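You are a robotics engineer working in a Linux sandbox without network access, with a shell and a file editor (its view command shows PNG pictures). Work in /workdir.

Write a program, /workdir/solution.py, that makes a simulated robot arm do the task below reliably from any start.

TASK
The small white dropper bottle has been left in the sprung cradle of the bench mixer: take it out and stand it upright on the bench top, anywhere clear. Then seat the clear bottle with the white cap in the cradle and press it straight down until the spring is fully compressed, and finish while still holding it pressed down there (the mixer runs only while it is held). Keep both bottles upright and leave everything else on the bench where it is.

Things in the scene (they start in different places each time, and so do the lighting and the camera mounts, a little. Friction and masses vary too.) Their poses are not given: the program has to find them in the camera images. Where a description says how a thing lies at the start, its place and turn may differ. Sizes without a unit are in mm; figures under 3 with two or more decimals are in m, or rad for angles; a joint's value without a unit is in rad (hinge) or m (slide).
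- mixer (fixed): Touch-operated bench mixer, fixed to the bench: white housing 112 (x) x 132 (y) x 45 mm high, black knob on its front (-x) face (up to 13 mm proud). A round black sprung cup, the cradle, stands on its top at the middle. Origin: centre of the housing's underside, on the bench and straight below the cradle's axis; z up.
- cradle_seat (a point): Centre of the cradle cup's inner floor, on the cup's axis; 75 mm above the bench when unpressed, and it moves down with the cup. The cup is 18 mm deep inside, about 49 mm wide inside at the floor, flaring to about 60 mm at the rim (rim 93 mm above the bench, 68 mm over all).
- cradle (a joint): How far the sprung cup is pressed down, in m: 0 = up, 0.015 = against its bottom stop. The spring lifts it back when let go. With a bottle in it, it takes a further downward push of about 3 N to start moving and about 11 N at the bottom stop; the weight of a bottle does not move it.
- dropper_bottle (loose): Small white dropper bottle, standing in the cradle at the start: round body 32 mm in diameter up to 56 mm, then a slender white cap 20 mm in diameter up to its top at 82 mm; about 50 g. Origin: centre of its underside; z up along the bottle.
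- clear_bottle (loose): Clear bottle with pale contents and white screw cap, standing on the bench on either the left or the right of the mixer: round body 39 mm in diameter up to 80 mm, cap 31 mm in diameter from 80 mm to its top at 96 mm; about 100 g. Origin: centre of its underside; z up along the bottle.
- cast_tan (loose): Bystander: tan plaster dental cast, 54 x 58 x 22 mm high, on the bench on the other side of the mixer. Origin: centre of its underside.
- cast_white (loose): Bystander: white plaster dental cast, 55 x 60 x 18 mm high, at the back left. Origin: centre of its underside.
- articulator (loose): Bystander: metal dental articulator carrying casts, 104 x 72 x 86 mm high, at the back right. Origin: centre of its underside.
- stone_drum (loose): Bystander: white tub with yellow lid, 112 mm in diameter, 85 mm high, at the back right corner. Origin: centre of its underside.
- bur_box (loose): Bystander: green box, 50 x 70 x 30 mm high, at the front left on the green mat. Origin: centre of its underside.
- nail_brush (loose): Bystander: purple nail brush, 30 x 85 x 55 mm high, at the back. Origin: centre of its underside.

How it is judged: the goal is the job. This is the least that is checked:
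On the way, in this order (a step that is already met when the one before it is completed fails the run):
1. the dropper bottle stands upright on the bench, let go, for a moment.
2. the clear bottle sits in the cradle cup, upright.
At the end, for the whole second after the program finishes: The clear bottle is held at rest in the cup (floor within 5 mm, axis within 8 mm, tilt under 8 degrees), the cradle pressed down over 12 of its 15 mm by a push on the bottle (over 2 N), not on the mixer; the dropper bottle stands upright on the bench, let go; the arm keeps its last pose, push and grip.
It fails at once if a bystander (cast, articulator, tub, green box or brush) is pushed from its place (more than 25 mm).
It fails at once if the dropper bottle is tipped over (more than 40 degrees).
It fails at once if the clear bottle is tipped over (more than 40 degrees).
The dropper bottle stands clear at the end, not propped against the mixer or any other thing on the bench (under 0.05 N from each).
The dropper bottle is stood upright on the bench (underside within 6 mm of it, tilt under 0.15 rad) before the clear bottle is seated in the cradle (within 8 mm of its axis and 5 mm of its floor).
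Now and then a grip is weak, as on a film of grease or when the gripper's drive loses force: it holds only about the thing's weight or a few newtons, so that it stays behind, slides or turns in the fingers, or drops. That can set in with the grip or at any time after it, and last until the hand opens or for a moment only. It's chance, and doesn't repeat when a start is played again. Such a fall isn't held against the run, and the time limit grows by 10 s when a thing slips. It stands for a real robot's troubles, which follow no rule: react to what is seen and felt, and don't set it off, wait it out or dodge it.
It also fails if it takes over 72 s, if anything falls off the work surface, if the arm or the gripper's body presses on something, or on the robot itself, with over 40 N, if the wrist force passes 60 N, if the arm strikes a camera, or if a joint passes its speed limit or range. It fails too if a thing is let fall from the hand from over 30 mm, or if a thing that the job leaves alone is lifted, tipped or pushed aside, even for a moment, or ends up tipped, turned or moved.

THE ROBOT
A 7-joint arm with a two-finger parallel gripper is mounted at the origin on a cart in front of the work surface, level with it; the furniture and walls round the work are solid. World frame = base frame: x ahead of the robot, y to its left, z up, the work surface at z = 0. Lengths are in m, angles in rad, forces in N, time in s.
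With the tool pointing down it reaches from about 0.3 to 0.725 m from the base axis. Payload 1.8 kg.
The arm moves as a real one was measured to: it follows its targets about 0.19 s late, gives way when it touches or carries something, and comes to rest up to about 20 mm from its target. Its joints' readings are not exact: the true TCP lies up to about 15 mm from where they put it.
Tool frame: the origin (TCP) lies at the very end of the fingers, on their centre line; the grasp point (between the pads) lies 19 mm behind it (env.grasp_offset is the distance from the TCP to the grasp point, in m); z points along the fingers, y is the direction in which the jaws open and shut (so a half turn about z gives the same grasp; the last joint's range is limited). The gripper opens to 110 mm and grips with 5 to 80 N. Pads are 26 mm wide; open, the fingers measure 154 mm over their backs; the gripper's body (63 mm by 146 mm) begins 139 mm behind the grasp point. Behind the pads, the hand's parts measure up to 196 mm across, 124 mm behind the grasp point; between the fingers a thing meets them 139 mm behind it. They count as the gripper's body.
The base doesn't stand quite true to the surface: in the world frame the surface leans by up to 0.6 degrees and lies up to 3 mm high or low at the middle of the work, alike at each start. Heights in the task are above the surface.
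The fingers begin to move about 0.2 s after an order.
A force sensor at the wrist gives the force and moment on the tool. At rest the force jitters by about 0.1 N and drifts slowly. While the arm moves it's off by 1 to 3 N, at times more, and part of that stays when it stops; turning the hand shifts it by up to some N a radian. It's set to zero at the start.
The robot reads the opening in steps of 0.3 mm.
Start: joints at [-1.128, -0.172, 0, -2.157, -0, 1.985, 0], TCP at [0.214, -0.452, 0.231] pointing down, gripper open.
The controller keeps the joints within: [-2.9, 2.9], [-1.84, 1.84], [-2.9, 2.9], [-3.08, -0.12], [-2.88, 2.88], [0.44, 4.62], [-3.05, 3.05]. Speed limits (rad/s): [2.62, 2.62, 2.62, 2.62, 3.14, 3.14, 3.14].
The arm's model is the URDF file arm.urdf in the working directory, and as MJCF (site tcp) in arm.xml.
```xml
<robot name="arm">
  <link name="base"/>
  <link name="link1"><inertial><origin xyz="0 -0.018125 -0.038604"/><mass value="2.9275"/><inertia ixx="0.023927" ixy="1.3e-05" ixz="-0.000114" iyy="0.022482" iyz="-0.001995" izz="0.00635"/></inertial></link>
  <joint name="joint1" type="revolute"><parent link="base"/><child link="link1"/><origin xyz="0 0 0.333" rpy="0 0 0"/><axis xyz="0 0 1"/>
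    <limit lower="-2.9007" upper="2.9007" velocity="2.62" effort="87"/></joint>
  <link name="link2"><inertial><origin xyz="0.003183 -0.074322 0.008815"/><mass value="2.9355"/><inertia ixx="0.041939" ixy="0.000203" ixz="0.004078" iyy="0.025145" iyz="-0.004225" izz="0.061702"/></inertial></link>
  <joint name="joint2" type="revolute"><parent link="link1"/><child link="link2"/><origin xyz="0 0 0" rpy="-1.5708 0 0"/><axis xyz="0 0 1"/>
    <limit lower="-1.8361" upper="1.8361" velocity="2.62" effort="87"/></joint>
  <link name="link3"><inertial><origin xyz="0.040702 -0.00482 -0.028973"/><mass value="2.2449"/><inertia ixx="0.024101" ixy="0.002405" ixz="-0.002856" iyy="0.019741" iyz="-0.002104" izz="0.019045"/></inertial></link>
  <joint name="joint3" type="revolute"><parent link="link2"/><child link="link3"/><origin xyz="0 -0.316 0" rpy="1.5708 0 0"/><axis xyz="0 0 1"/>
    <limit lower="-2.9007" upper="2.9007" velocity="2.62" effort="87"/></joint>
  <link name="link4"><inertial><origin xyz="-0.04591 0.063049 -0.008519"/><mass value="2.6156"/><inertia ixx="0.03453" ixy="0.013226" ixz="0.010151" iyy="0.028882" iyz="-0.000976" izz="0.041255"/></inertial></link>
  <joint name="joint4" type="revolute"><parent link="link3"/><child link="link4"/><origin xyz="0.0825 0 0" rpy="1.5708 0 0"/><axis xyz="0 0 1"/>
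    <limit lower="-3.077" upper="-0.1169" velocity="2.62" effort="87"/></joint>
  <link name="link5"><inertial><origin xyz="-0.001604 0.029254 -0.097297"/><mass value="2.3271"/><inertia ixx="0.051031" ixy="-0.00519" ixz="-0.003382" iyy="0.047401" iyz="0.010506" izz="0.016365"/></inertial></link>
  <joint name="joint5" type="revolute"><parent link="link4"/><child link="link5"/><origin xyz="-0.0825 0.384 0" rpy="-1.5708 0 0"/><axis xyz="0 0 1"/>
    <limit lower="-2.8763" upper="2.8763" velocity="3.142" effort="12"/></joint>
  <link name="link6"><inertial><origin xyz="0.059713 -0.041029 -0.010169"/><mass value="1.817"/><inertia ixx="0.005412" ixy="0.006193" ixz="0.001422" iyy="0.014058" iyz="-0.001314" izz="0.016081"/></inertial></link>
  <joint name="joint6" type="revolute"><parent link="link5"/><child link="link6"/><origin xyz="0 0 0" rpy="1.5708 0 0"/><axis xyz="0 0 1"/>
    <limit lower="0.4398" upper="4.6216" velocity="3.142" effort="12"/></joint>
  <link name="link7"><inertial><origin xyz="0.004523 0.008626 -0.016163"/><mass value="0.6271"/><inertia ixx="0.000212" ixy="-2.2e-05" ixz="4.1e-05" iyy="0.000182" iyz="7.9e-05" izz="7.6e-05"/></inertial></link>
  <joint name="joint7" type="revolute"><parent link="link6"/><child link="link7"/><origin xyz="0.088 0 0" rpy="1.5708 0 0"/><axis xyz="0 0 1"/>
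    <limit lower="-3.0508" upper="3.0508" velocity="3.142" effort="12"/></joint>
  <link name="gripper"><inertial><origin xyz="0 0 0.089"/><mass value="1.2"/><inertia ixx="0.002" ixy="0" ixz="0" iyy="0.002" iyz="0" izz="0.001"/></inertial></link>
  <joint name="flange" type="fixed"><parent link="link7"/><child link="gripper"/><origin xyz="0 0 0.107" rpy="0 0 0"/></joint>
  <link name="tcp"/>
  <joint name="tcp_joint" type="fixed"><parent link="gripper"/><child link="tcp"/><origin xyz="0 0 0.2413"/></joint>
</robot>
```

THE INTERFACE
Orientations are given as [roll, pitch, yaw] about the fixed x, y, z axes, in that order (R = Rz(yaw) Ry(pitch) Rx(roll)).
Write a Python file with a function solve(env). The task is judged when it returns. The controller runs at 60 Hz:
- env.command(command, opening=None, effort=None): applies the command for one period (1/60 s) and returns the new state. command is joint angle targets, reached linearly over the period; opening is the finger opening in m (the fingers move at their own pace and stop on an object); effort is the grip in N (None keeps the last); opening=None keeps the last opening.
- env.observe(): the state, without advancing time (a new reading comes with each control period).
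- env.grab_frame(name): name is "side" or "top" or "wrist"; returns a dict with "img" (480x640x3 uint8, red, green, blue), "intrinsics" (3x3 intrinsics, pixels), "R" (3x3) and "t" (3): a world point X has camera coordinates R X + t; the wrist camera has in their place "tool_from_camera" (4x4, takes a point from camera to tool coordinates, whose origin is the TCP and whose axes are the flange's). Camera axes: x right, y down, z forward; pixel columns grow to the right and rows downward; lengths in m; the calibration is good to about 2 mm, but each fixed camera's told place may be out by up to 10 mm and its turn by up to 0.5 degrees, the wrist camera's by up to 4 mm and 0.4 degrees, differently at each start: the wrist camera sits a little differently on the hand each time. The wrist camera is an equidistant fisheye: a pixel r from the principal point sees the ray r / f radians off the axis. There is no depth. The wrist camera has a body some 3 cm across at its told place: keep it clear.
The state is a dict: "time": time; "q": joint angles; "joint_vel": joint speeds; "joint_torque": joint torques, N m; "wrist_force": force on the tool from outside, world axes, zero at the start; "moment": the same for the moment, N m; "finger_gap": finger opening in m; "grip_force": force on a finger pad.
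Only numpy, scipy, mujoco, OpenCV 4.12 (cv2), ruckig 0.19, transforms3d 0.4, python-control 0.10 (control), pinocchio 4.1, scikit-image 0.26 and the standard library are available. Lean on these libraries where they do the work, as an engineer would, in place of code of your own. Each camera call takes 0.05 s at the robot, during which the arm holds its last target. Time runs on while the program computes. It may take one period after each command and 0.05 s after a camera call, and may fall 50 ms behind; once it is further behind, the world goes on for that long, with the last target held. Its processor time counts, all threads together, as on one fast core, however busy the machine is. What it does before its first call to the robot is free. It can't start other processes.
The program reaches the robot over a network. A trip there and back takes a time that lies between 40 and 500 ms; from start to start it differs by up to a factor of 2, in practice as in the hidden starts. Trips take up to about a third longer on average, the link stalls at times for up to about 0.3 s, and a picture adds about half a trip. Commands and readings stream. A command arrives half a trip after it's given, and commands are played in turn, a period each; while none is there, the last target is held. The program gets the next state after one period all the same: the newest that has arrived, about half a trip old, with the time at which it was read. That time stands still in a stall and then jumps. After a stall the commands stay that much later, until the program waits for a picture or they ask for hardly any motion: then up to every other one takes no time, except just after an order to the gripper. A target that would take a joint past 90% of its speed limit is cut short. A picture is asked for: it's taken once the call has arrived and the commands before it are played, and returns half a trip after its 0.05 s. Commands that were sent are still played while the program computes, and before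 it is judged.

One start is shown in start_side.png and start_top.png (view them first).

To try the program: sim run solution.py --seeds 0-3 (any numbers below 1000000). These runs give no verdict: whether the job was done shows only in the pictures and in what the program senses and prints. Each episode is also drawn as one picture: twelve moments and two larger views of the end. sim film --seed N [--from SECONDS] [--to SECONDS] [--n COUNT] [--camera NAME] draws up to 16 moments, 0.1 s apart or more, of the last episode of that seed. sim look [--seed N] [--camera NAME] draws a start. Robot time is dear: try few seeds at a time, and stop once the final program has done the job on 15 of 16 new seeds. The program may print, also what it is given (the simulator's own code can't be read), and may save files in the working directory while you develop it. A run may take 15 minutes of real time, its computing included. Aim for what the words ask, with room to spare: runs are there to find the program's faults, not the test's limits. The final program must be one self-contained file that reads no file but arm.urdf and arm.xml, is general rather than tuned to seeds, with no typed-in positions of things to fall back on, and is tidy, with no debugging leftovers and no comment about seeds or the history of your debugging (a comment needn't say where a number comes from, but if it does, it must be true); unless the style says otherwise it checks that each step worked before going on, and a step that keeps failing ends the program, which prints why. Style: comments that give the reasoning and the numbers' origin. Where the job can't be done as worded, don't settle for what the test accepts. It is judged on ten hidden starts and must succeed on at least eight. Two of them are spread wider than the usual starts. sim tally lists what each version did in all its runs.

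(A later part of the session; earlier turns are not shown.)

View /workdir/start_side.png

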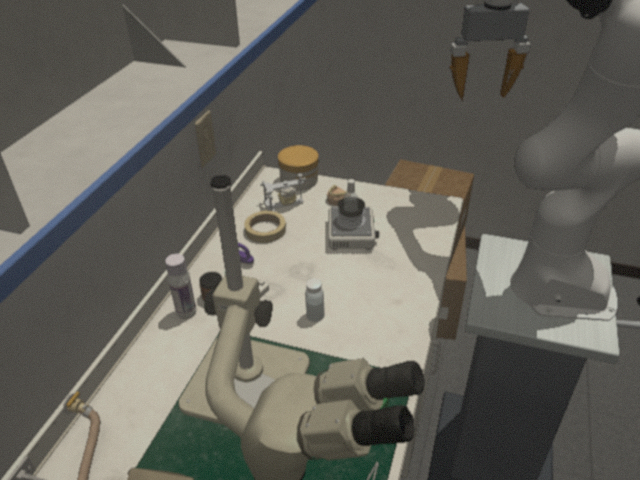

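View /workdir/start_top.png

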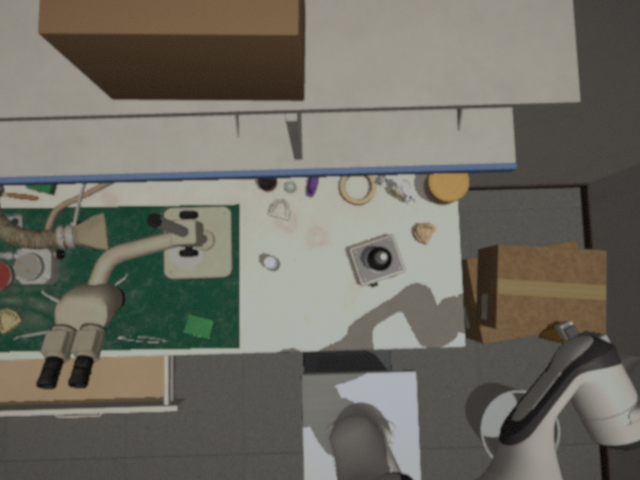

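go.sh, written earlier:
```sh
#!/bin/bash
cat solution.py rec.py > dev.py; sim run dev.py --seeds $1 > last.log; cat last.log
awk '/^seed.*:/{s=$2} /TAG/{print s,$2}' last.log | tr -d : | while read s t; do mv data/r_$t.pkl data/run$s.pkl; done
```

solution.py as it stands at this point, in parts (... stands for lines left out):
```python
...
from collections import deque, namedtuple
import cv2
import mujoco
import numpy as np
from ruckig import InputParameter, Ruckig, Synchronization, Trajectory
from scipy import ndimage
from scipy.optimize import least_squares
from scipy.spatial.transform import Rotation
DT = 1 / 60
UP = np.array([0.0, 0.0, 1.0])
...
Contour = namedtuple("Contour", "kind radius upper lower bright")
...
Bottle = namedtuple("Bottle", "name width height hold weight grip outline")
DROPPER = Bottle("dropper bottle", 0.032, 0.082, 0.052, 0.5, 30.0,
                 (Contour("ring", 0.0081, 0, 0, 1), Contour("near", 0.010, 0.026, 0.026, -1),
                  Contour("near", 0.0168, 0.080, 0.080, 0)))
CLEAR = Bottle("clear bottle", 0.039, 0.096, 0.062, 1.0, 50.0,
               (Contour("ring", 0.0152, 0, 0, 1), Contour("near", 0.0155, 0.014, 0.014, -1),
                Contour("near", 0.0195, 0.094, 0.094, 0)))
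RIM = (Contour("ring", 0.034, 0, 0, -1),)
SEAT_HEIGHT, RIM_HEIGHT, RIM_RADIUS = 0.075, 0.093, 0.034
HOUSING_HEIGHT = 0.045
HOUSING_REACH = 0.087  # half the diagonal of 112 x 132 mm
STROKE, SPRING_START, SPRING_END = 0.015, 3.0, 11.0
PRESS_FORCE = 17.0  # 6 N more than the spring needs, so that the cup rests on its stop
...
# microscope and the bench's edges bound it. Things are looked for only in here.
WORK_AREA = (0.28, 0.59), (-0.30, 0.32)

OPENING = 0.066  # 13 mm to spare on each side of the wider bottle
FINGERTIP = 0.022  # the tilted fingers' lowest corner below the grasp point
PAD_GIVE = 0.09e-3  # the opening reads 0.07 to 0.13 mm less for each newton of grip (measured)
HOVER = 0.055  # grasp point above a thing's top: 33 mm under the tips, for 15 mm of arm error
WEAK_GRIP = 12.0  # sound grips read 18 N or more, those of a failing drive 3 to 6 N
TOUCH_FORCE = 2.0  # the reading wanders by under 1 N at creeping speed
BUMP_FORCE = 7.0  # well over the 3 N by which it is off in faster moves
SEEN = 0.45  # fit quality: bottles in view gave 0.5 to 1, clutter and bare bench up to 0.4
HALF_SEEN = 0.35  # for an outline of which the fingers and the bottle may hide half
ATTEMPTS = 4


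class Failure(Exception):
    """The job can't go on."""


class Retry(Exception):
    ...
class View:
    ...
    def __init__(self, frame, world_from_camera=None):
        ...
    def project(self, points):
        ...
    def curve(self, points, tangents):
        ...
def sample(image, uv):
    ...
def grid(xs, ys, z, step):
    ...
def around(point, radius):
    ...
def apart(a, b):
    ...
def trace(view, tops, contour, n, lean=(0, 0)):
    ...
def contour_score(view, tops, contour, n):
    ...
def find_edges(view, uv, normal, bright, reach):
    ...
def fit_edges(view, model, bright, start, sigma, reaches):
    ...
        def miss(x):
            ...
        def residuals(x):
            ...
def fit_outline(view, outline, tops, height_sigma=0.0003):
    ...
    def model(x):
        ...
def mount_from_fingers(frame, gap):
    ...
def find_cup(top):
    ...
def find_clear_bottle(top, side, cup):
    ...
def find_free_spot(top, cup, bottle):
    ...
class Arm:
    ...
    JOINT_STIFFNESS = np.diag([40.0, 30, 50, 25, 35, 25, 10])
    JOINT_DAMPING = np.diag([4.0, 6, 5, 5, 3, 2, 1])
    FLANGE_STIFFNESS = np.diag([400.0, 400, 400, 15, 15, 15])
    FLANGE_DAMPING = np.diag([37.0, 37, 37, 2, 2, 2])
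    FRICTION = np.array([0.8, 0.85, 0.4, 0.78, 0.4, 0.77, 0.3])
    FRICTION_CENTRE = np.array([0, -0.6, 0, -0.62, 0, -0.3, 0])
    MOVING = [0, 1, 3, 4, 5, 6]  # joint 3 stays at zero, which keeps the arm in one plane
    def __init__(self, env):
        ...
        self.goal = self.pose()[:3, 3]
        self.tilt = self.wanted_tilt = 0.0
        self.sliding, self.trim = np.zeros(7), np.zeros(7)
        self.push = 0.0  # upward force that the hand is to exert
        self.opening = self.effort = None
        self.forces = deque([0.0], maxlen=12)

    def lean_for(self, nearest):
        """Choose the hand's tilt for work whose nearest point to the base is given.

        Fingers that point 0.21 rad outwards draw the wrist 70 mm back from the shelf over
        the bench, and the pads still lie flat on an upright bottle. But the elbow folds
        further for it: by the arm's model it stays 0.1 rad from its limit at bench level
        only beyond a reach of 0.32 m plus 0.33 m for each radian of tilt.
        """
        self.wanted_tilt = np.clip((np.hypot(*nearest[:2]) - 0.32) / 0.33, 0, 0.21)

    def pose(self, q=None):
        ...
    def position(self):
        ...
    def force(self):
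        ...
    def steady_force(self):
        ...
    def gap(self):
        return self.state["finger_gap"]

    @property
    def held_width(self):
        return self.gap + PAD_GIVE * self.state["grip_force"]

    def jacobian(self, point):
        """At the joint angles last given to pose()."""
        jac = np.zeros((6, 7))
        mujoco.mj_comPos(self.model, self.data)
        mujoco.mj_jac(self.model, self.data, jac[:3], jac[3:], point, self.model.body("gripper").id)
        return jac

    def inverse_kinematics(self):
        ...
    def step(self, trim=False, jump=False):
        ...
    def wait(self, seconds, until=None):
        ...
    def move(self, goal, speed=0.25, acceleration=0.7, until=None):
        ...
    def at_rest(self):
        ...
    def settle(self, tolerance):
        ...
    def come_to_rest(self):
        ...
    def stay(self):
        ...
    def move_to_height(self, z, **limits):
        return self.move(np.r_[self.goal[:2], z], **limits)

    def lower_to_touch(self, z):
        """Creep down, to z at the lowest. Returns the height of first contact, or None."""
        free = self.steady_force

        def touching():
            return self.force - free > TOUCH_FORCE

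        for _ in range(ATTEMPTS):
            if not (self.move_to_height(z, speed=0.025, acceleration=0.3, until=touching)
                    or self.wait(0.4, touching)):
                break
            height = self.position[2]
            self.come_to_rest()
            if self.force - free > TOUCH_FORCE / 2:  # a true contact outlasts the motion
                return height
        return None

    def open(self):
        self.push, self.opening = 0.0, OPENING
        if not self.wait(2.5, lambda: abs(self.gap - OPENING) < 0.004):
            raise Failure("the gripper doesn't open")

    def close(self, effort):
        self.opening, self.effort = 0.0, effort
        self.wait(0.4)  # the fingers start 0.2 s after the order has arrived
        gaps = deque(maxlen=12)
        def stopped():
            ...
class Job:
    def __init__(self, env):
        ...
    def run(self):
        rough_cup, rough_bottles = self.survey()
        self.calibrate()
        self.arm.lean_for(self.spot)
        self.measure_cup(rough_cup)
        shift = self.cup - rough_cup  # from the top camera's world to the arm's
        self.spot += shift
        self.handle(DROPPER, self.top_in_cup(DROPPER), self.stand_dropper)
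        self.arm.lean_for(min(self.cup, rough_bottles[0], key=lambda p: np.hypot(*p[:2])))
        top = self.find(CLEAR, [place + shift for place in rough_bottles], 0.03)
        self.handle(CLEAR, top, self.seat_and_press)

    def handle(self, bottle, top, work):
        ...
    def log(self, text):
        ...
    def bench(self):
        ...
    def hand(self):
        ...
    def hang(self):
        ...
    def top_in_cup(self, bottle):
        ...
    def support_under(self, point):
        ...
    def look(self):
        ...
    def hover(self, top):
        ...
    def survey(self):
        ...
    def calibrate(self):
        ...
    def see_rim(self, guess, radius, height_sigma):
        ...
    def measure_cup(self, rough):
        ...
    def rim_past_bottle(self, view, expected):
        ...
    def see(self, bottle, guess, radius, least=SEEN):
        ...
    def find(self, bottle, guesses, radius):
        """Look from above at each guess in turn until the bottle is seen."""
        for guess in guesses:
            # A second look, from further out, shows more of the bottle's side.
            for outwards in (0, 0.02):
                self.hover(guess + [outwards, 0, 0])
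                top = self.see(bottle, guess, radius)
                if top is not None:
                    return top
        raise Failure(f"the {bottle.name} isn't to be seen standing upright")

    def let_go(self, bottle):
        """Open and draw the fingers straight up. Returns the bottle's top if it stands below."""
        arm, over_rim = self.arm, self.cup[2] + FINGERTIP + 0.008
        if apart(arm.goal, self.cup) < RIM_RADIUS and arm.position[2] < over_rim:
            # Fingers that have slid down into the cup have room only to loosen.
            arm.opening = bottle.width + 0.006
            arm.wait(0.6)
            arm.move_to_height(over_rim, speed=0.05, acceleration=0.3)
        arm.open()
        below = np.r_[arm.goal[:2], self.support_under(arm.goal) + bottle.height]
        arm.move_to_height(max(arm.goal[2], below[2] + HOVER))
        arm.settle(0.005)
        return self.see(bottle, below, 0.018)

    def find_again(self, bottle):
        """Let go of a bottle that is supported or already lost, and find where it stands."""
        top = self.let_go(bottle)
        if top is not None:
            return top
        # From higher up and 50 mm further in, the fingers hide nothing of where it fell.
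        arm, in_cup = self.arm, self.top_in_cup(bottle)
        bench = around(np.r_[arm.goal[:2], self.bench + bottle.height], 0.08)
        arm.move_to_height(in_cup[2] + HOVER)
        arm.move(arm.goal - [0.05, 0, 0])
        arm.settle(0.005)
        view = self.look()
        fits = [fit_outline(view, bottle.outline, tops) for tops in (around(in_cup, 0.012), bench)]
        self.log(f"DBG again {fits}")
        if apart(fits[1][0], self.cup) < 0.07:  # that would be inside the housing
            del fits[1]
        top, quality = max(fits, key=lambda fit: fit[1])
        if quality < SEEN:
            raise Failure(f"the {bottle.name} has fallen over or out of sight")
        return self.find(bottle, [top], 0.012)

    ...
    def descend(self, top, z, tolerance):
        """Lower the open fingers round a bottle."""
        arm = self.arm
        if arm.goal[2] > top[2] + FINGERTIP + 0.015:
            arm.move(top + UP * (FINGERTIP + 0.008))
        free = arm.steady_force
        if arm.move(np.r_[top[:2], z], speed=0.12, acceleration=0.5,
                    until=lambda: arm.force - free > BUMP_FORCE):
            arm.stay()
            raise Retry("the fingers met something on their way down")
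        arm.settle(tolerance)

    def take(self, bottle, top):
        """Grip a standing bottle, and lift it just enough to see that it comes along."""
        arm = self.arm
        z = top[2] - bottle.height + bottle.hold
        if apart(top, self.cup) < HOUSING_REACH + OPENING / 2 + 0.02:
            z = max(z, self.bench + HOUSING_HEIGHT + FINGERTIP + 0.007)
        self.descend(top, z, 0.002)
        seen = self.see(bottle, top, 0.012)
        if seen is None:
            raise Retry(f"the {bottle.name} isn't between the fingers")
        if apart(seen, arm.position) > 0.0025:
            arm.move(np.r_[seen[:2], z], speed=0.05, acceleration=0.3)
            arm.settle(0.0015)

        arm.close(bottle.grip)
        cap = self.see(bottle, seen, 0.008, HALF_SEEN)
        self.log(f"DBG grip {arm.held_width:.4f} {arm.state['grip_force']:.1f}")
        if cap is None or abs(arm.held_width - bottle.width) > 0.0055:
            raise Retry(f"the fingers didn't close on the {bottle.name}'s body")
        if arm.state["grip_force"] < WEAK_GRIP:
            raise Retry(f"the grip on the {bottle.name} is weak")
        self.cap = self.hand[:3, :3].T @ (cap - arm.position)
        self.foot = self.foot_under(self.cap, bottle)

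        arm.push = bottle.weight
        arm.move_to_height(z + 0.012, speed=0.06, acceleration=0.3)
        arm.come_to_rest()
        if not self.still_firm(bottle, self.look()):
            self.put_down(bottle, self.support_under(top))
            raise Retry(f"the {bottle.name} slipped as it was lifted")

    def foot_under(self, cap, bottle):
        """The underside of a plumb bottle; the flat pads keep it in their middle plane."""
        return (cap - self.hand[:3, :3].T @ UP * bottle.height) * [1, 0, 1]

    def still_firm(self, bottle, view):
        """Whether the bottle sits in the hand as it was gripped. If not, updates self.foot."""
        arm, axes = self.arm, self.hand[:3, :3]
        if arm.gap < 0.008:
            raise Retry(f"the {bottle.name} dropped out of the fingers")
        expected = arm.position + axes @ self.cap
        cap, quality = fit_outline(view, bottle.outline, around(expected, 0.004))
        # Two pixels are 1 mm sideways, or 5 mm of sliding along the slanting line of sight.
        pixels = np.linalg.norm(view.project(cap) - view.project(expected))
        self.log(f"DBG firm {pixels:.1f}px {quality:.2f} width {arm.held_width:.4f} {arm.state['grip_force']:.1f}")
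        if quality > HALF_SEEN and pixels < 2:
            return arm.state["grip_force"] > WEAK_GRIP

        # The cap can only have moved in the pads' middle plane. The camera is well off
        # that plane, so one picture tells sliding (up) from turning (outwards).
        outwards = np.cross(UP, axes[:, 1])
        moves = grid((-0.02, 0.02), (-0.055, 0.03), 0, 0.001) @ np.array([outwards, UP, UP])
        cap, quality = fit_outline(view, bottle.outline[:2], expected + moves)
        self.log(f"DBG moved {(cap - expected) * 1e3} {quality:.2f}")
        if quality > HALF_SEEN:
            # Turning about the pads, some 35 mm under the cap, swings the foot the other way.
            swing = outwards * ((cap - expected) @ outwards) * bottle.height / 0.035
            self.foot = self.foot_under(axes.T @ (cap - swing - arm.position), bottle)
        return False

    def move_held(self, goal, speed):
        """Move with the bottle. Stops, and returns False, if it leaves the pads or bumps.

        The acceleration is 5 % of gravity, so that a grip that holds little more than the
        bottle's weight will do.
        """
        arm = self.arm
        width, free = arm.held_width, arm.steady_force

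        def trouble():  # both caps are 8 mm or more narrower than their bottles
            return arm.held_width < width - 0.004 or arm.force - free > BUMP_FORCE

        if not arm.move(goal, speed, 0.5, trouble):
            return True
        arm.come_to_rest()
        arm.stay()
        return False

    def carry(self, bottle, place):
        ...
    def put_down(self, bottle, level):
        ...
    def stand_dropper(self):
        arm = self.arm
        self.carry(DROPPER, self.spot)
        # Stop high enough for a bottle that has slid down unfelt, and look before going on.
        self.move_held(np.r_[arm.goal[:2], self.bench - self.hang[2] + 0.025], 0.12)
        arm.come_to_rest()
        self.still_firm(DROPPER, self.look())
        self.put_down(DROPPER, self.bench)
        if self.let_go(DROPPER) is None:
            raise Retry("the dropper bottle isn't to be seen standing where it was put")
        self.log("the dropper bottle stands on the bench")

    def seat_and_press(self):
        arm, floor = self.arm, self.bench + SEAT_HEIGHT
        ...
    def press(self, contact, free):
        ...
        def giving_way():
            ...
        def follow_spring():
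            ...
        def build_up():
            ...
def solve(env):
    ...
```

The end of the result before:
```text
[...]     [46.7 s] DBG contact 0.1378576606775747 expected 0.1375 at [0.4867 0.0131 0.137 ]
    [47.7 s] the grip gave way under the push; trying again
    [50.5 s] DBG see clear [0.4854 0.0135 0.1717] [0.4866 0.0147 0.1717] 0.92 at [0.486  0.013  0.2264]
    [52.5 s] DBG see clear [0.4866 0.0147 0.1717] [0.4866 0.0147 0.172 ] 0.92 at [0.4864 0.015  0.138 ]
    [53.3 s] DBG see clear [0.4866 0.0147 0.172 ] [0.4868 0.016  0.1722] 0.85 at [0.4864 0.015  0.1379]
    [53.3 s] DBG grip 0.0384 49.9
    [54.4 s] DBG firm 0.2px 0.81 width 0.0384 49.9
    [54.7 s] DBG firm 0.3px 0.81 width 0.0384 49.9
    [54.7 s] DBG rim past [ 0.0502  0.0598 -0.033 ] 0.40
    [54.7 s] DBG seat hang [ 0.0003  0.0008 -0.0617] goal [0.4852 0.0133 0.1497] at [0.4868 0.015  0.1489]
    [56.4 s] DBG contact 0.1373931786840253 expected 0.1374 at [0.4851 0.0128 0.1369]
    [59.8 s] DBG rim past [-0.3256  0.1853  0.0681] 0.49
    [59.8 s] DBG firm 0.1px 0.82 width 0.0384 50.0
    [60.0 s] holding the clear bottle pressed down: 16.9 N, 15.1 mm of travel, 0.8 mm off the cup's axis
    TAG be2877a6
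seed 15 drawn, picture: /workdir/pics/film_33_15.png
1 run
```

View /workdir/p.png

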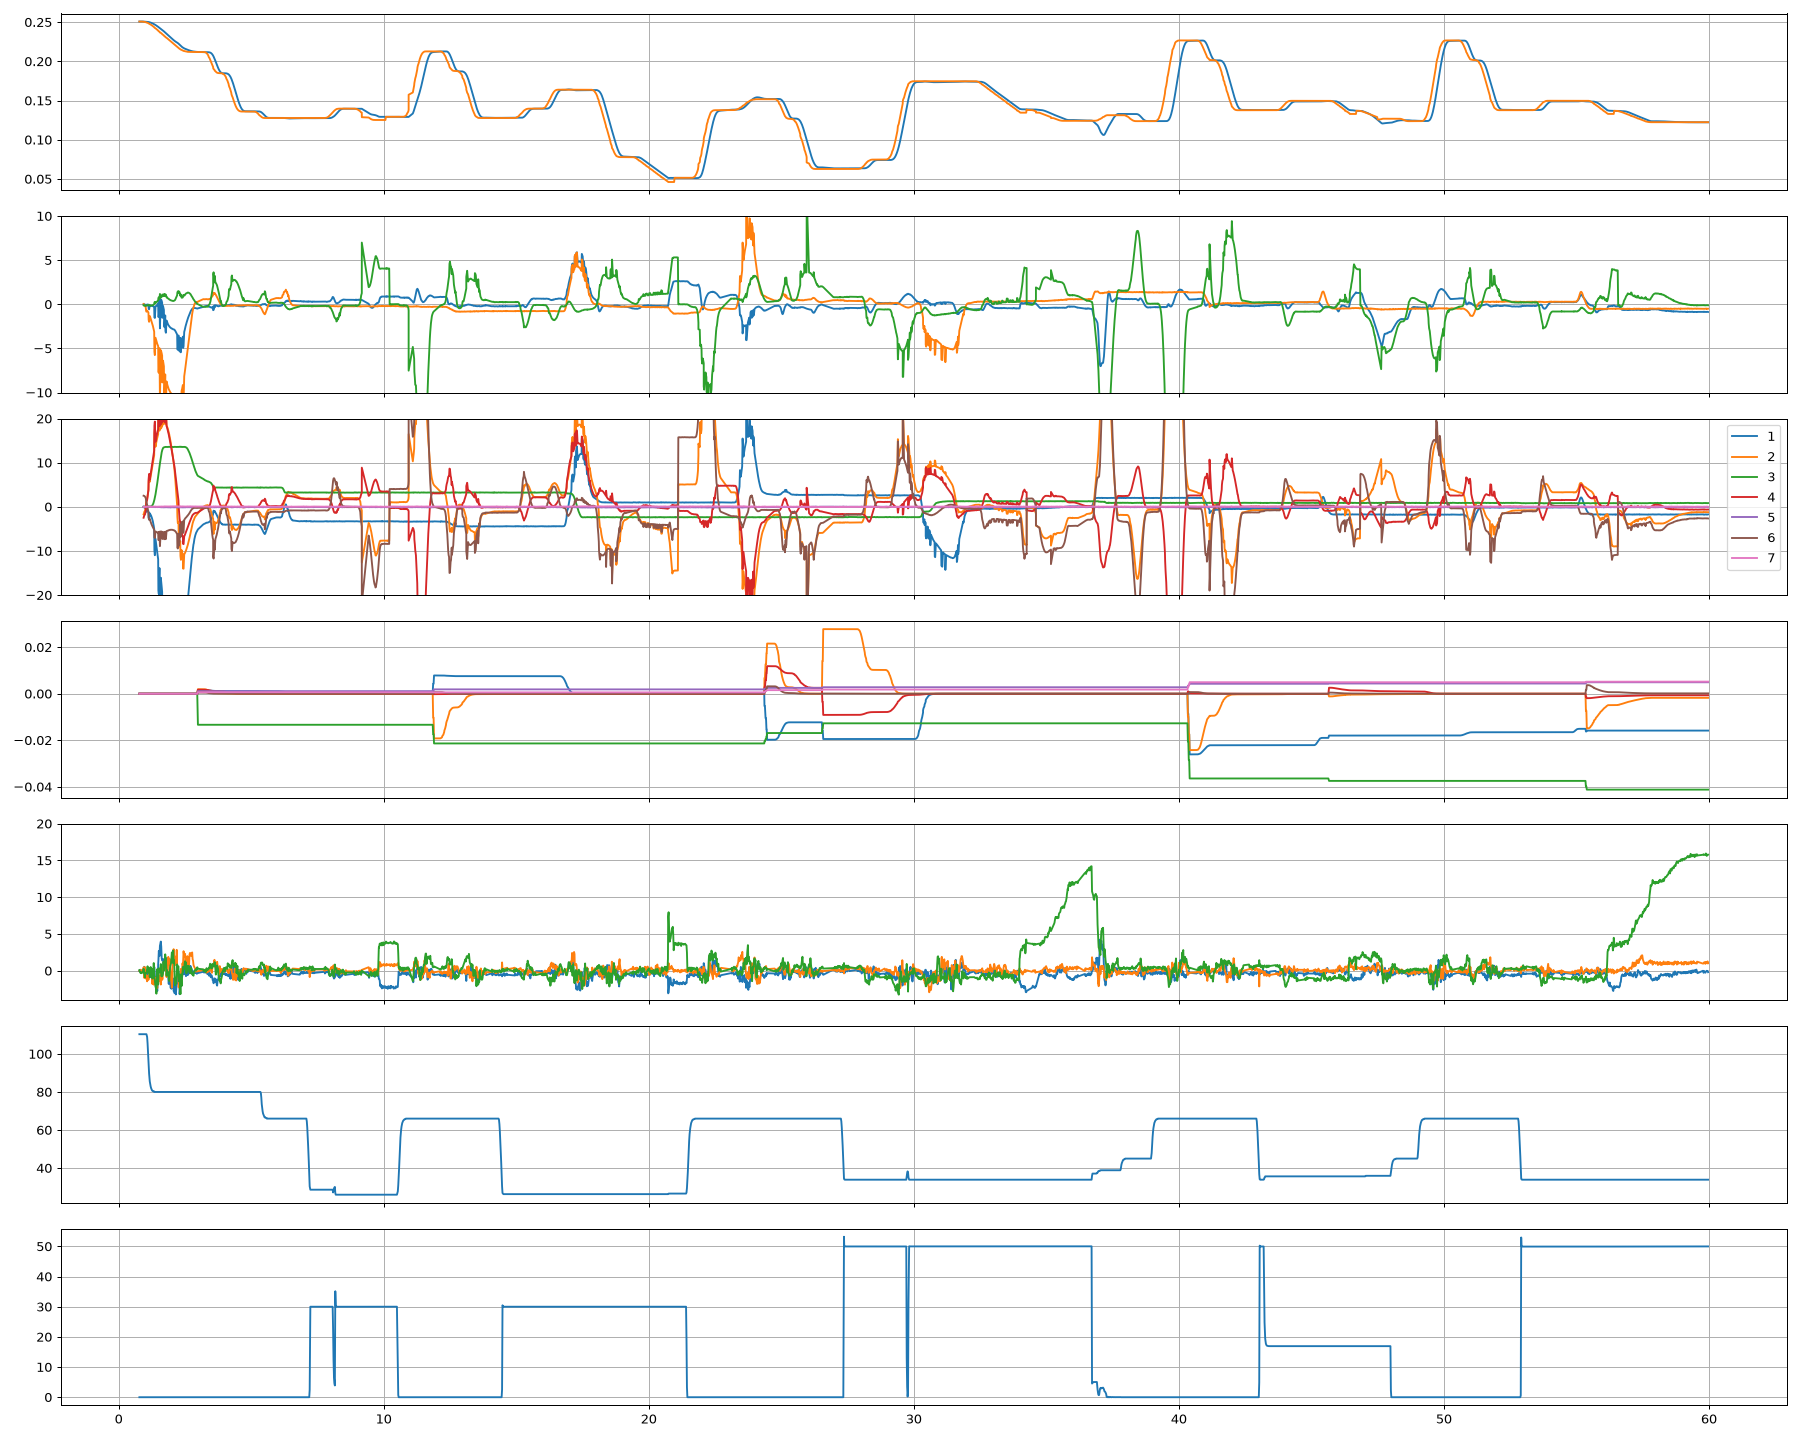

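```bash
cd /workdir; python - <<'E'
s=open('solution.py').read()
def between(a,b,new):
    global s
    i=s.index(a);j=s.index(b,i);s=s[:i]+new+s[j:]
def rep(a,b):
    global s
    assert s.count(a)==1,a
    s=s.replace(a,b)
between('WEAK_GRIP =','TOUCH_FORCE =','')
rep('ATTEMPTS = 4','ATTEMPTS = 5')
rep('if arm.state["grip_force"] < WEAK_GRIP:','if not arm.grips_fully:')
rep('return arm.state["grip_force"] > WEAK_GRIP','return arm.grips_fully')
rep('''    def jacobian(self''','''    @property
    def grips_fully(self):
        """A sound grip reads within 1 N of the effort ordered."""
        return self.state["grip_force"] > 0.8 * self.effort

    def jacobian(self''')
rep('''    def lean_for(self, nearest):
        """Choose the hand's tilt for work whose nearest point to the base is given.
''','''    def lean_for(self, *places):
        """Choose a tilt of the hand that will do at all these places.
''')
rep("        self.wanted_tilt = np.clip((np.hypot(*nearest[:2]) - 0.32) / 0.33, 0, 0.21)","        reach = min(np.hypot(x, y) for x, y, _ in places)\n        self.wanted_tilt = np.clip((reach - 0.32) / 0.33, 0, 0.21)")
rep("self.arm.lean_for(self.spot)","self.arm.lean_for(rough_cup, self.spot)")
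rep("        self.arm.lean_for(min(self.cup, rough_bottles[0], key=lambda p: np.hypot(*p[:2])))\n","")
rep('''            # A second look, from further out''','''            self.arm.lean_for(guess, self.spot if bottle is DROPPER else self.cup)
            # A second look, from further out''')
between('        free = self.steady_force\n\n        def touching','    def open(self)','''        def touching():
            return self.force - free > TOUCH_FORCE

        for _ in range(ATTEMPTS):
            free, lag = self.steady_force, self.position[2] - self.goal[2]
            if not (self.move_to_height(z, speed=0.025, acceleration=0.3, until=touching)
                    or self.wait(0.4, touching)):
                break
            height = self.position[2]
            self.come_to_rest()
            # Unlike a swing of the sensor, a contact lasts, and holds the hand back by
            # the 4 mm or so that the goal ran on before the news came.
            if self.force - free > TOUCH_FORCE / 2 and self.position[2] - self.goal[2] > lag + 0.0015:
                return height
        return None

''')
between('    def let_go','        # From higher up and 50','''    def top_below_hand(self, bottle):
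        return np.r_[self.arm.goal[:2], self.support_under(self.arm.goal) + bottle.height]

    def find_again(self, bottle):
        """Let go of a bottle that is supported or already lost, and find where it stands."""
        self.let_go(bottle)
        top = self.see(bottle, self.top_below_hand(bottle), 0.015)
        if top is not None:
            return top
''')
rep('''    def foot_under(''','''    def let_go(self, bottle):
        arm, over_rim = self.arm, self.cup[2] + FINGERTIP + 0.008
        arm.come_to_rest()
        if apart(arm.goal, self.cup) < RIM_RADIUS and arm.position[2] < over_rim:
            # Fingers that have slid down into the cup have room only to loosen.
            arm.opening = bottle.width + 0.006
            arm.wait(0.6)
            arm.move_to_height(over_rim + 0.005, speed=0.05, acceleration=0.3)
        arm.open()

    def foot_under(''')
rep('''        arm.stay()
        arm.wait(0.15)
''','''        arm.stay()
''')
rep('''        if self.let_go(DROPPER) is None:
''','''        self.let_go(DROPPER)
        top = self.top_below_hand(DROPPER)
        arm.move(top + UP * HOVER)
        arm.settle(0.005)
        if self.see(DROPPER, top, 0.018) is None:
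''')
open('solution.py','w').write(s)
E
python - <<'E'
import pickle,numpy as np,cv2,sys
sys.path.insert(0,'/workdir')
from solution import *
for s in range(16):
    d=pickle.load(open(f'/workdir/data/s{s}.pkl','rb'));top=View(d['top']);side=View(d['side'])
    step=.002;places=grid(*WORK_AREA,RIM_HEIGHT,step);image=np.log(sample(top.img,top.project(places)).max(2)+10);r=np.hypot(*np.mgrid[-25:26,-25:26])*step
    core,ring,lid=(cv2.filter2D(image,-1,m/m.sum()) for m in(r<.012,(r>.022)&(r<.032),(r>.037)&(r<.048)));c=np.minimum(core,lid)-ring;cup=find_cup(top)
    tops=grid(*WORK_AREA,CLEAR.height,.003);cap=CLEAR.outline[0];foot=Contour("near",.0195,.094,.094,-1);sides=Contour("sides",.0195,.03,.09,-1)
    above=np.mean([contour_score(top,tops,k,12) for k in(cap,foot)],0);aside=np.average([contour_score(side,tops,k,8) for k in(cap,foot,sides)],0,(1,1,2));sc=above+ndimage.maximum_filter(aside,(13,21))
    col=np.log(sample(top.img,top.project(tops))+20);red=col[...,0]-col[...,2];sc-=3*(red-np.median(red)-.05).clip(0);P=find_clear_bottle(top,side,cup)
    print(s,'cup %.2f next %.2f'%(c.max(),c[apart(places,cup)>.03].max()),'bottle',[round(float(sc[apart(tops,p)<1e-6][0]),2) for p in P],'far next %.2f'%sc[(apart(tops,P[0])>.07)&(apart(tops,cup)>.087)].max())
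E
./go.sh 20-23 | grep -v "DBG rim\|DBG seat\|wander"
```

```text
0 cup 0.92 next 0.18 bottle [1.4, 0.77, 0.5] far next 0.50
1 cup 0.98 next 0.21 bottle [1.33, 0.63, 0.48] far next 0.48
2 cup 1.00 next 0.21 bottle [1.02, 0.58, 0.5] far next 0.43
3 cup 0.98 next 0.22 bottle [1.59, 0.51, 0.41] far next 0.51
4 cup 1.02 next 0.32 bottle [1.45, 0.88, 0.43] far next 0.43
5 cup 0.95 next 0.33 bottle [1.56, 0.54, 0.39] far next 0.39
6 cup 0.58 next 0.16 bottle [1.29, 0.5, 0.44] far next 0.50
7 cup 1.13 next 0.25 bottle [1.23, 0.4, 0.39] far next 0.40
8 cup 0.94 next 0.21 bottle [1.5, 0.61, 0.4] far next 0.40
9 cup 0.98 next 0.32 bottle [1.43, 0.74, 0.44] far next 0.44
10 cup 0.61 next 0.29 bottle [1.25, 0.68, 0.44] far next 0.44
11 cup 0.94 next 0.19 bottle [0.82, 0.39, 0.39] far next 0.39
12 cup 1.06 next 0.38 bottle [1.44, 0.65, 0.54] far next 0.40
13 cup 0.58 next 0.24 bottle [1.44, 0.74, 0.66] far next 0.43
14 cup 1.05 next 0.30 bottle [1.38, 0.36, 0.32] far next 0.34
15 cup 0.50 next 0.28 bottle [1.28, 0.67, 0.36] far next 0.38
seed 20: ran (32.18 s, 0.47 s of it while the program computed)
  peaks (forces smoothed over 0.04 s; joint_speed as a share of its limit): {'wrist_N': 15.82, 'joint_speed': 0.37}
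  printed:
    [ 5.8 s] DBG see dropp [ 0.4711 -0.0343  0.1558] [ 0.4684 -0.0383  0.156 ] 0.78 at [ 0.471  -0.0339  0.126 ]
    [ 7.2 s] DBG see dropp [ 0.4684 -0.0383  0.156 ] [ 0.4683 -0.0381  0.1561] 0.73 at [ 0.4687 -0.0388  0.1256]
    [ 7.2 s] DBG grip 0.0313 30.0
    [ 8.2 s] DBG firm 0.1px 0.74 width 0.0313 30.0
    [12.2 s] DBG firm 0.6px 0.78 width 0.0313 30.0
    [13.9 s] DBG put down 0.046765240467766866 expected 0.0503
    [15.8 s] DBG see dropp [0.2974 0.2108 0.0808] [0.3005 0.212  0.0807] 0.67 at [0.2982 0.2109 0.1363]
    [15.8 s] the dropper bottle stands on the bench
    [17.5 s] DBG see clear [0.4901 0.2277 0.0948] [0.4929 0.2297 0.0948] 0.81 at [0.4903 0.2259 0.1502]
    [20.0 s] DBG see clear [0.4929 0.2297 0.0948] [0.4923 0.2299 0.0948] 0.91 at [0.4923 0.2288 0.0615]
    [20.7 s] DBG see clear [0.4923 0.2299 0.0948] [0.4925 0.2297 0.0951] 0.76 at [0.4928 0.2291 0.0615]
    [20.7 s] DBG grip 0.0398 50.0
    [21.7 s] DBG firm 0.2px 0.78 width 0.0398 50.0
    [25.3 s] DBG firm 0.7px 0.76 width 0.0398 50.0
    [27.3 s] DBG contact 0.13608613588137317 expected 0.1362 at [ 0.4716 -0.035   0.1358]
    [30.6 s] DBG firm 0.6px 0.79 width 0.0398 50.0
    [30.8 s] holding the clear bottle pressed down: 17.2 N, 15.0 mm of travel, 0.6 mm off the cup's axis
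    TAG d93e7e99
seed 21: ran (29.13 s, 0.43 s of it while the program computed)
  peaks (forces smoothed over 0.04 s; joint_speed as a share of its limit): {'wrist_N': 15.27, 'joint_speed': 0.37}
  printed:
    [ 5.4 s] DBG see dropp [ 0.4383 -0.0811  0.156 ] [ 0.439  -0.0818  0.1563] 0.98 at [ 0.4385 -0.0801  0.126 ]
    [ 6.1 s] DBG see dropp [ 0.439  -0.0818  0.1563] [ 0.4394 -0.0791  0.1565] 0.86 at [ 0.4385 -0.0801  0.126 ]
    [ 6.1 s] DBG grip 0.0313 30.0
    [ 7.1 s] DBG firm 0.1px 0.86 width 0.0313 30.0
    [10.6 s] DBG firm 0.2px 0.85 width 0.0313 30.0
    [12.2 s] DBG put down 0.05012968665216855 expected 0.0506
    [14.1 s] DBG see dropp [ 0.3693 -0.214   0.081 ] [ 0.3728 -0.2162  0.081 ] 0.99 at [ 0.3703 -0.2143  0.1365]
    [14.1 s] the dropper bottle stands on the bench
    [15.6 s] DBG see clear [ 0.5003 -0.2101  0.095 ] [ 0.5069 -0.2429  0.0951] 0.77 at [ 0.5003 -0.2086  0.1504]
    [17.7 s] DBG see clear [ 0.5069 -0.2429  0.0951] [ 0.506  -0.2426  0.0954] 0.68 at [ 0.5062 -0.2418  0.0624]
    [18.4 s] DBG see clear [ 0.506  -0.2426  0.0954] [ 0.5064 -0.2419  0.0955] 0.74 at [ 0.5062 -0.2418  0.0622]
    [18.4 s] DBG grip 0.0398 50.0
    [19.4 s] DBG firm 0.2px 0.65 width 0.0398 50.0
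    [22.3 s] DBG firm 0.3px 0.70 width 0.0398 50.0
    [24.3 s] DBG contact 0.13464729157054126 expected 0.1367 at [ 0.4376 -0.0817  0.1341]
    [27.6 s] DBG firm 0.4px 0.68 width 0.0398 50.0
    [27.8 s] holding the clear bottle pressed down: 16.9 N, 14.9 mm of travel, 0.9 mm off the cup's axis
    TAG 60ede330
seed 22: ran (30.92 s, 0.5 s of it while the program computed)
  peaks (forces smoothed over 0.04 s; joint_speed as a share of its limit): {'wrist_N': 15.93, 'joint_speed': 0.37}
  printed:
    [ 6.0 s] DBG see dropp [ 0.4809 -0.0788  0.1554] [ 0.4782 -0.0747  0.1555] 0.96 at [ 0.4808 -0.0777  0.1256]
    [ 7.6 s] DBG see dropp [ 0.4782 -0.0747  0.1555] [ 0.4786 -0.0723  0.1556] 0.91 at [ 0.4786 -0.0739  0.1253]
    [ 7.6 s] DBG grip 0.0316 30.0
    [ 8.6 s] DBG firm 0.2px 0.89 width 0.0316 30.0
    [12.1 s] DBG firm 0.3px 0.87 width 0.0316 30.0
    [13.8 s] DBG put down 0.04757432251422056 expected 0.0501
    [15.8 s] DBG see dropp [ 0.349  -0.1199  0.0804] [ 0.3519 -0.121   0.0804] 0.84 at [ 0.3499 -0.1204  0.1359]
    [15.8 s] the dropper bottle stands on the bench
    [17.4 s] DBG see clear [ 0.4929 -0.1998  0.0944] [ 0.493  -0.1986  0.0944] 0.90 at [ 0.4927 -0.1992  0.1498]
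    [19.4 s] DBG see clear [ 0.493  -0.1986  0.0944] [ 0.4927 -0.1989  0.0947] 0.90 at [ 0.4929 -0.1972  0.0736]
    [20.1 s] DBG see clear [ 0.4927 -0.1989  0.0947] [ 0.4948 -0.196   0.0949] 0.83 at [ 0.493  -0.1972  0.0734]
    [20.1 s] DBG grip 0.0395 50.0
    [21.2 s] DBG firm 0.0px 0.88 width 0.0395 50.0
    [23.9 s] DBG firm 0.2px 0.84 width 0.0395 50.0
    [26.0 s] DBG contact 0.14705867389640528 expected 0.1479 at [ 0.4796 -0.0792  0.1467]
    [29.3 s] DBG firm 0.5px 0.86 width 0.0395 50.0
    [29.5 s] holding the clear bottle pressed down: 17.0 N, 15.1 mm of travel, 1.9 mm off the cup's axis
    TAG e45fdc13
seed 23: ran (32.23 s, 0.62 s of it while the program computed)
  peaks (forces smoothed over 0.04 s; joint_speed as a share of its limit): {'wrist_N': 16.12, 'joint_speed': 0.37}
  printed:
    [ 5.5 s] DBG see dropp [ 0.5153 -0.019   0.1571] [ 0.5156 -0.0168  0.1573] 0.69 at [ 0.5151 -0.018   0.1274]
    [ 6.3 s] DBG see dropp [ 0.5156 -0.0168  0.1573] [ 0.5156 -0.0174  0.1573] 0.62 at [ 0.5151 -0.018   0.1274]
    [ 6.3 s] DBG grip 0.0313 30.0
    [ 7.4 s] DBG firm 0.1px 0.65 width 0.0313 30.0
    [11.1 s] DBG firm 0.6px 0.75 width 0.0313 30.0
    [12.7 s] DBG put down 0.0498948860696623 expected 0.0522
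    [14.7 s] DBG see dropp [ 0.3528 -0.1839  0.0821] [ 0.3557 -0.1867  0.0821] 0.79 at [ 0.3537 -0.1844  0.1375]
    [14.7 s] the dropper bottle stands on the bench
    [16.3 s] DBG see clear [ 0.5013 -0.202   0.0961] [ 0.5018 -0.2047  0.0961] 0.87 at [ 0.5011 -0.2009  0.1514]
    [18.3 s] DBG see clear [ 0.5018 -0.2047  0.0961] [ 0.5011 -0.2045  0.0965] 0.83 at [ 0.5009 -0.2044  0.0632]
    [19.2 s] DBG see clear [ 0.5011 -0.2045  0.0965] [ 0.5011 -0.2047  0.097 ] 0.81 at [ 0.501  -0.2044  0.0632]
    [19.2 s] DBG grip 0.0375 4.7
    [19.2 s] the grip on the clear bottle is weak; trying again
    [20.0 s] DBG see clear [ 0.5018 -0.2047  0.0961] [ 0.5012 -0.2054  0.0966] 0.85 at [ 0.5009 -0.2044  0.0631]
    [20.5 s] DBG see clear [ 0.5012 -0.2054  0.0966] [ 0.5009 -0.205   0.097 ] 0.84 at [ 0.5007 -0.205   0.0632]
    [21.3 s] DBG see clear [ 0.5009 -0.205   0.097 ] [ 0.5011 -0.2055  0.0974] 0.77 at [ 0.5007 -0.205   0.0631]
    [21.3 s] DBG grip 0.0384 50.0
    [22.3 s] DBG firm 0.1px 0.76 width 0.0384 50.0
    [25.3 s] DBG firm 0.3px 0.79 width 0.0384 50.0
    [27.3 s] DBG contact 0.13708042308261945 expected 0.1368 at [ 0.5149 -0.0194  0.137 ]
    [30.7 s] DBG firm 0.2px 0.77 width 0.0387 50.0
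    [30.9 s] holding the clear bottle pressed down: 16.7 N, 15.2 mm of travel, 0.6 mm off the cup's axis
    TAG 012a7a67
seed 20 drawn, picture: /workdir/pics/film_37_20.png
seed 21 drawn, picture: /workdir/pics/film_37_21.png
seed 22 drawn, picture: /workdir/pics/film_37_22.png
seed 23 drawn, picture: /workdir/pics/film_37_23.png
4 run
```

```bash
cd /workdir; cat > t11.py <<'E'
import pickle,sys;from solution import *
import solution as S
rows=[]
for s in (20,21,22,23):
    log,pics=pickle.load(open(f'data/run{s}.pkl','rb'));pickle.dump(dict(top=pics[0][1],side=pics[1][1],wrist=pics[2][1]),open(f'data/s{s}.pkl','wb'))
    T=View(pics[0][1]);D=View(pics[1][1]);c=find_cup(T);P=find_clear_bottle(T,D,c);sp=find_free_spot(T,c,P[0]);print(s,c,P,sp,T.noise)
    im=pics[0][1]['img'][...,::-1].copy();im2=pics[1][1]['img'][...,::-1].copy()
    con=np.sqrt(T.tensor[...,::2].sum(2));m=np.dstack([(con/.05*255).clip(0,255)]*3).astype('uint8');m[con>.025]=(0,0,255)
    for p,col in((c,(0,0,255)),(P[0],(0,255,0)),(sp,(255,0,0))):
        cv2.circle(im,tuple(T.project(p).round().astype(int).tolist()),12,col,1);cv2.circle(im2,tuple(D.project(p).round().astype(int).tolist()),10,col,1)
    rows.append(cv2.resize(np.hstack([im[150:370,210:490],m[150:370,210:490],im2[130:350,200:480]]),None,fx=2,fy=2))
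cv2.imwrite('m.png',np.vstack(rows))
E
python t11.py
```

View /workdir/m.png

```text
20 [ 0.462 -0.046  0.093] [array([0.481, 0.216, 0.096]), array([0.544, 0.279, 0.096]), array([0.472, 0.282, 0.096])] [0.288 0.2   0.   ] 0.7379948
21 [ 0.44  -0.072  0.093] [array([ 0.502, -0.201,  0.096]), array([0.52 , 0.297, 0.096]), array([ 0.466, -0.246,  0.096])] [ 0.372 -0.204  0.   ] 0.71191216
22 [ 0.472 -0.08   0.093] [array([ 0.484, -0.201,  0.096]), array([0.547, 0.285, 0.096]), array([0.562, 0.165, 0.096])] [ 0.34 -0.12  0.  ] 0.7065693
23 [ 0.51  -0.024  0.093] [array([ 0.496, -0.207,  0.096]), array([0.55 , 0.282, 0.096]), array([ 0.409, -0.258,  0.096])] [ 0.348 -0.188  0.   ] 0.82503796
```

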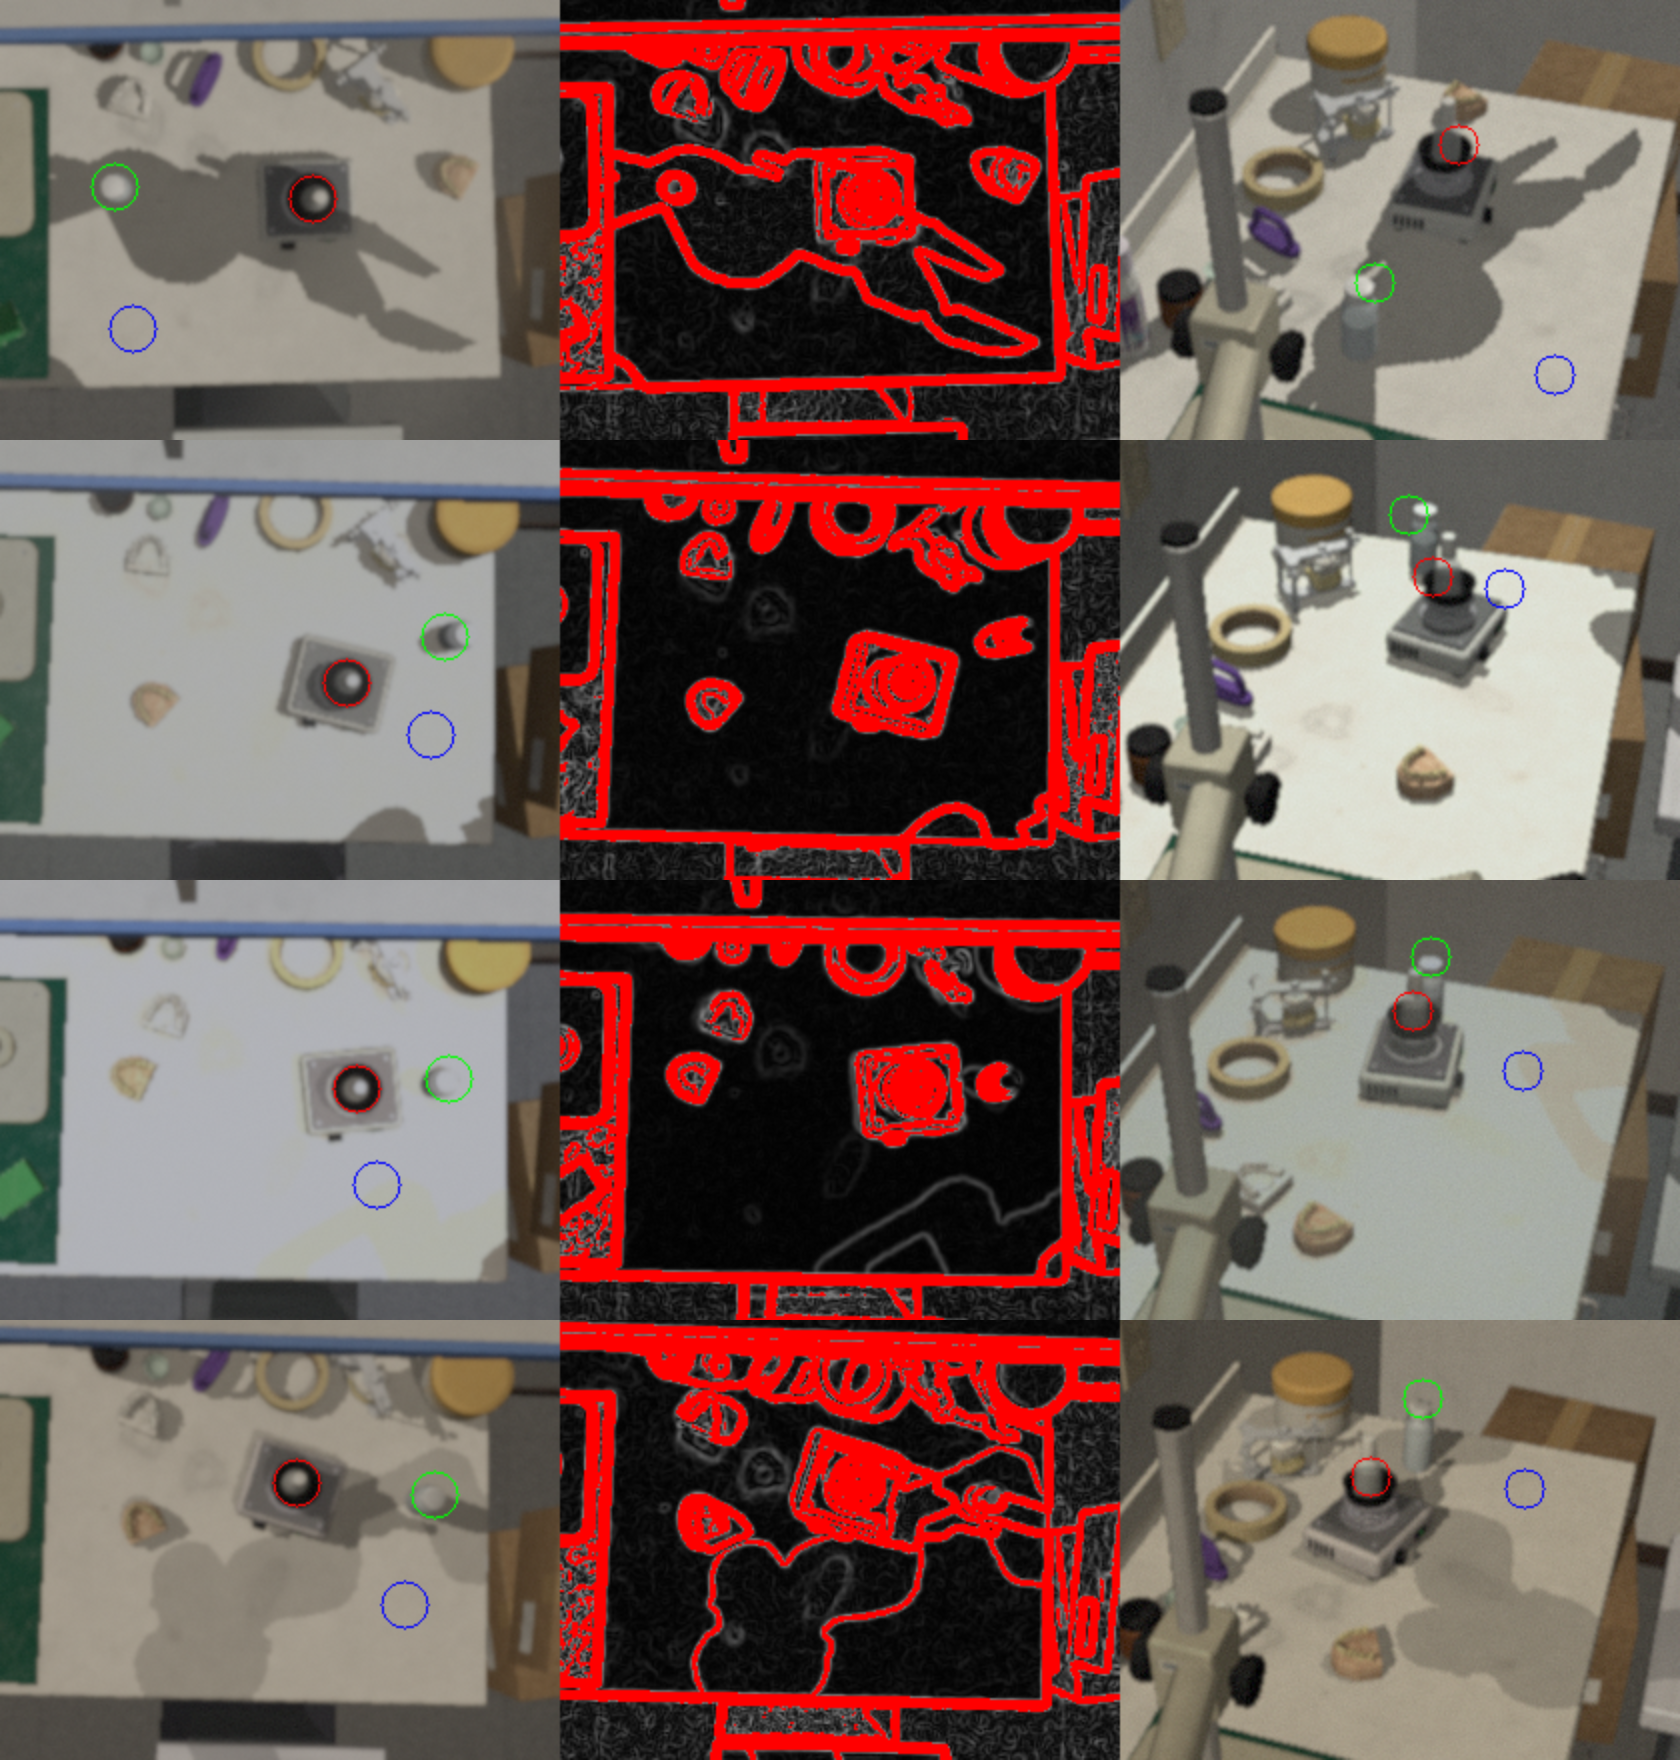

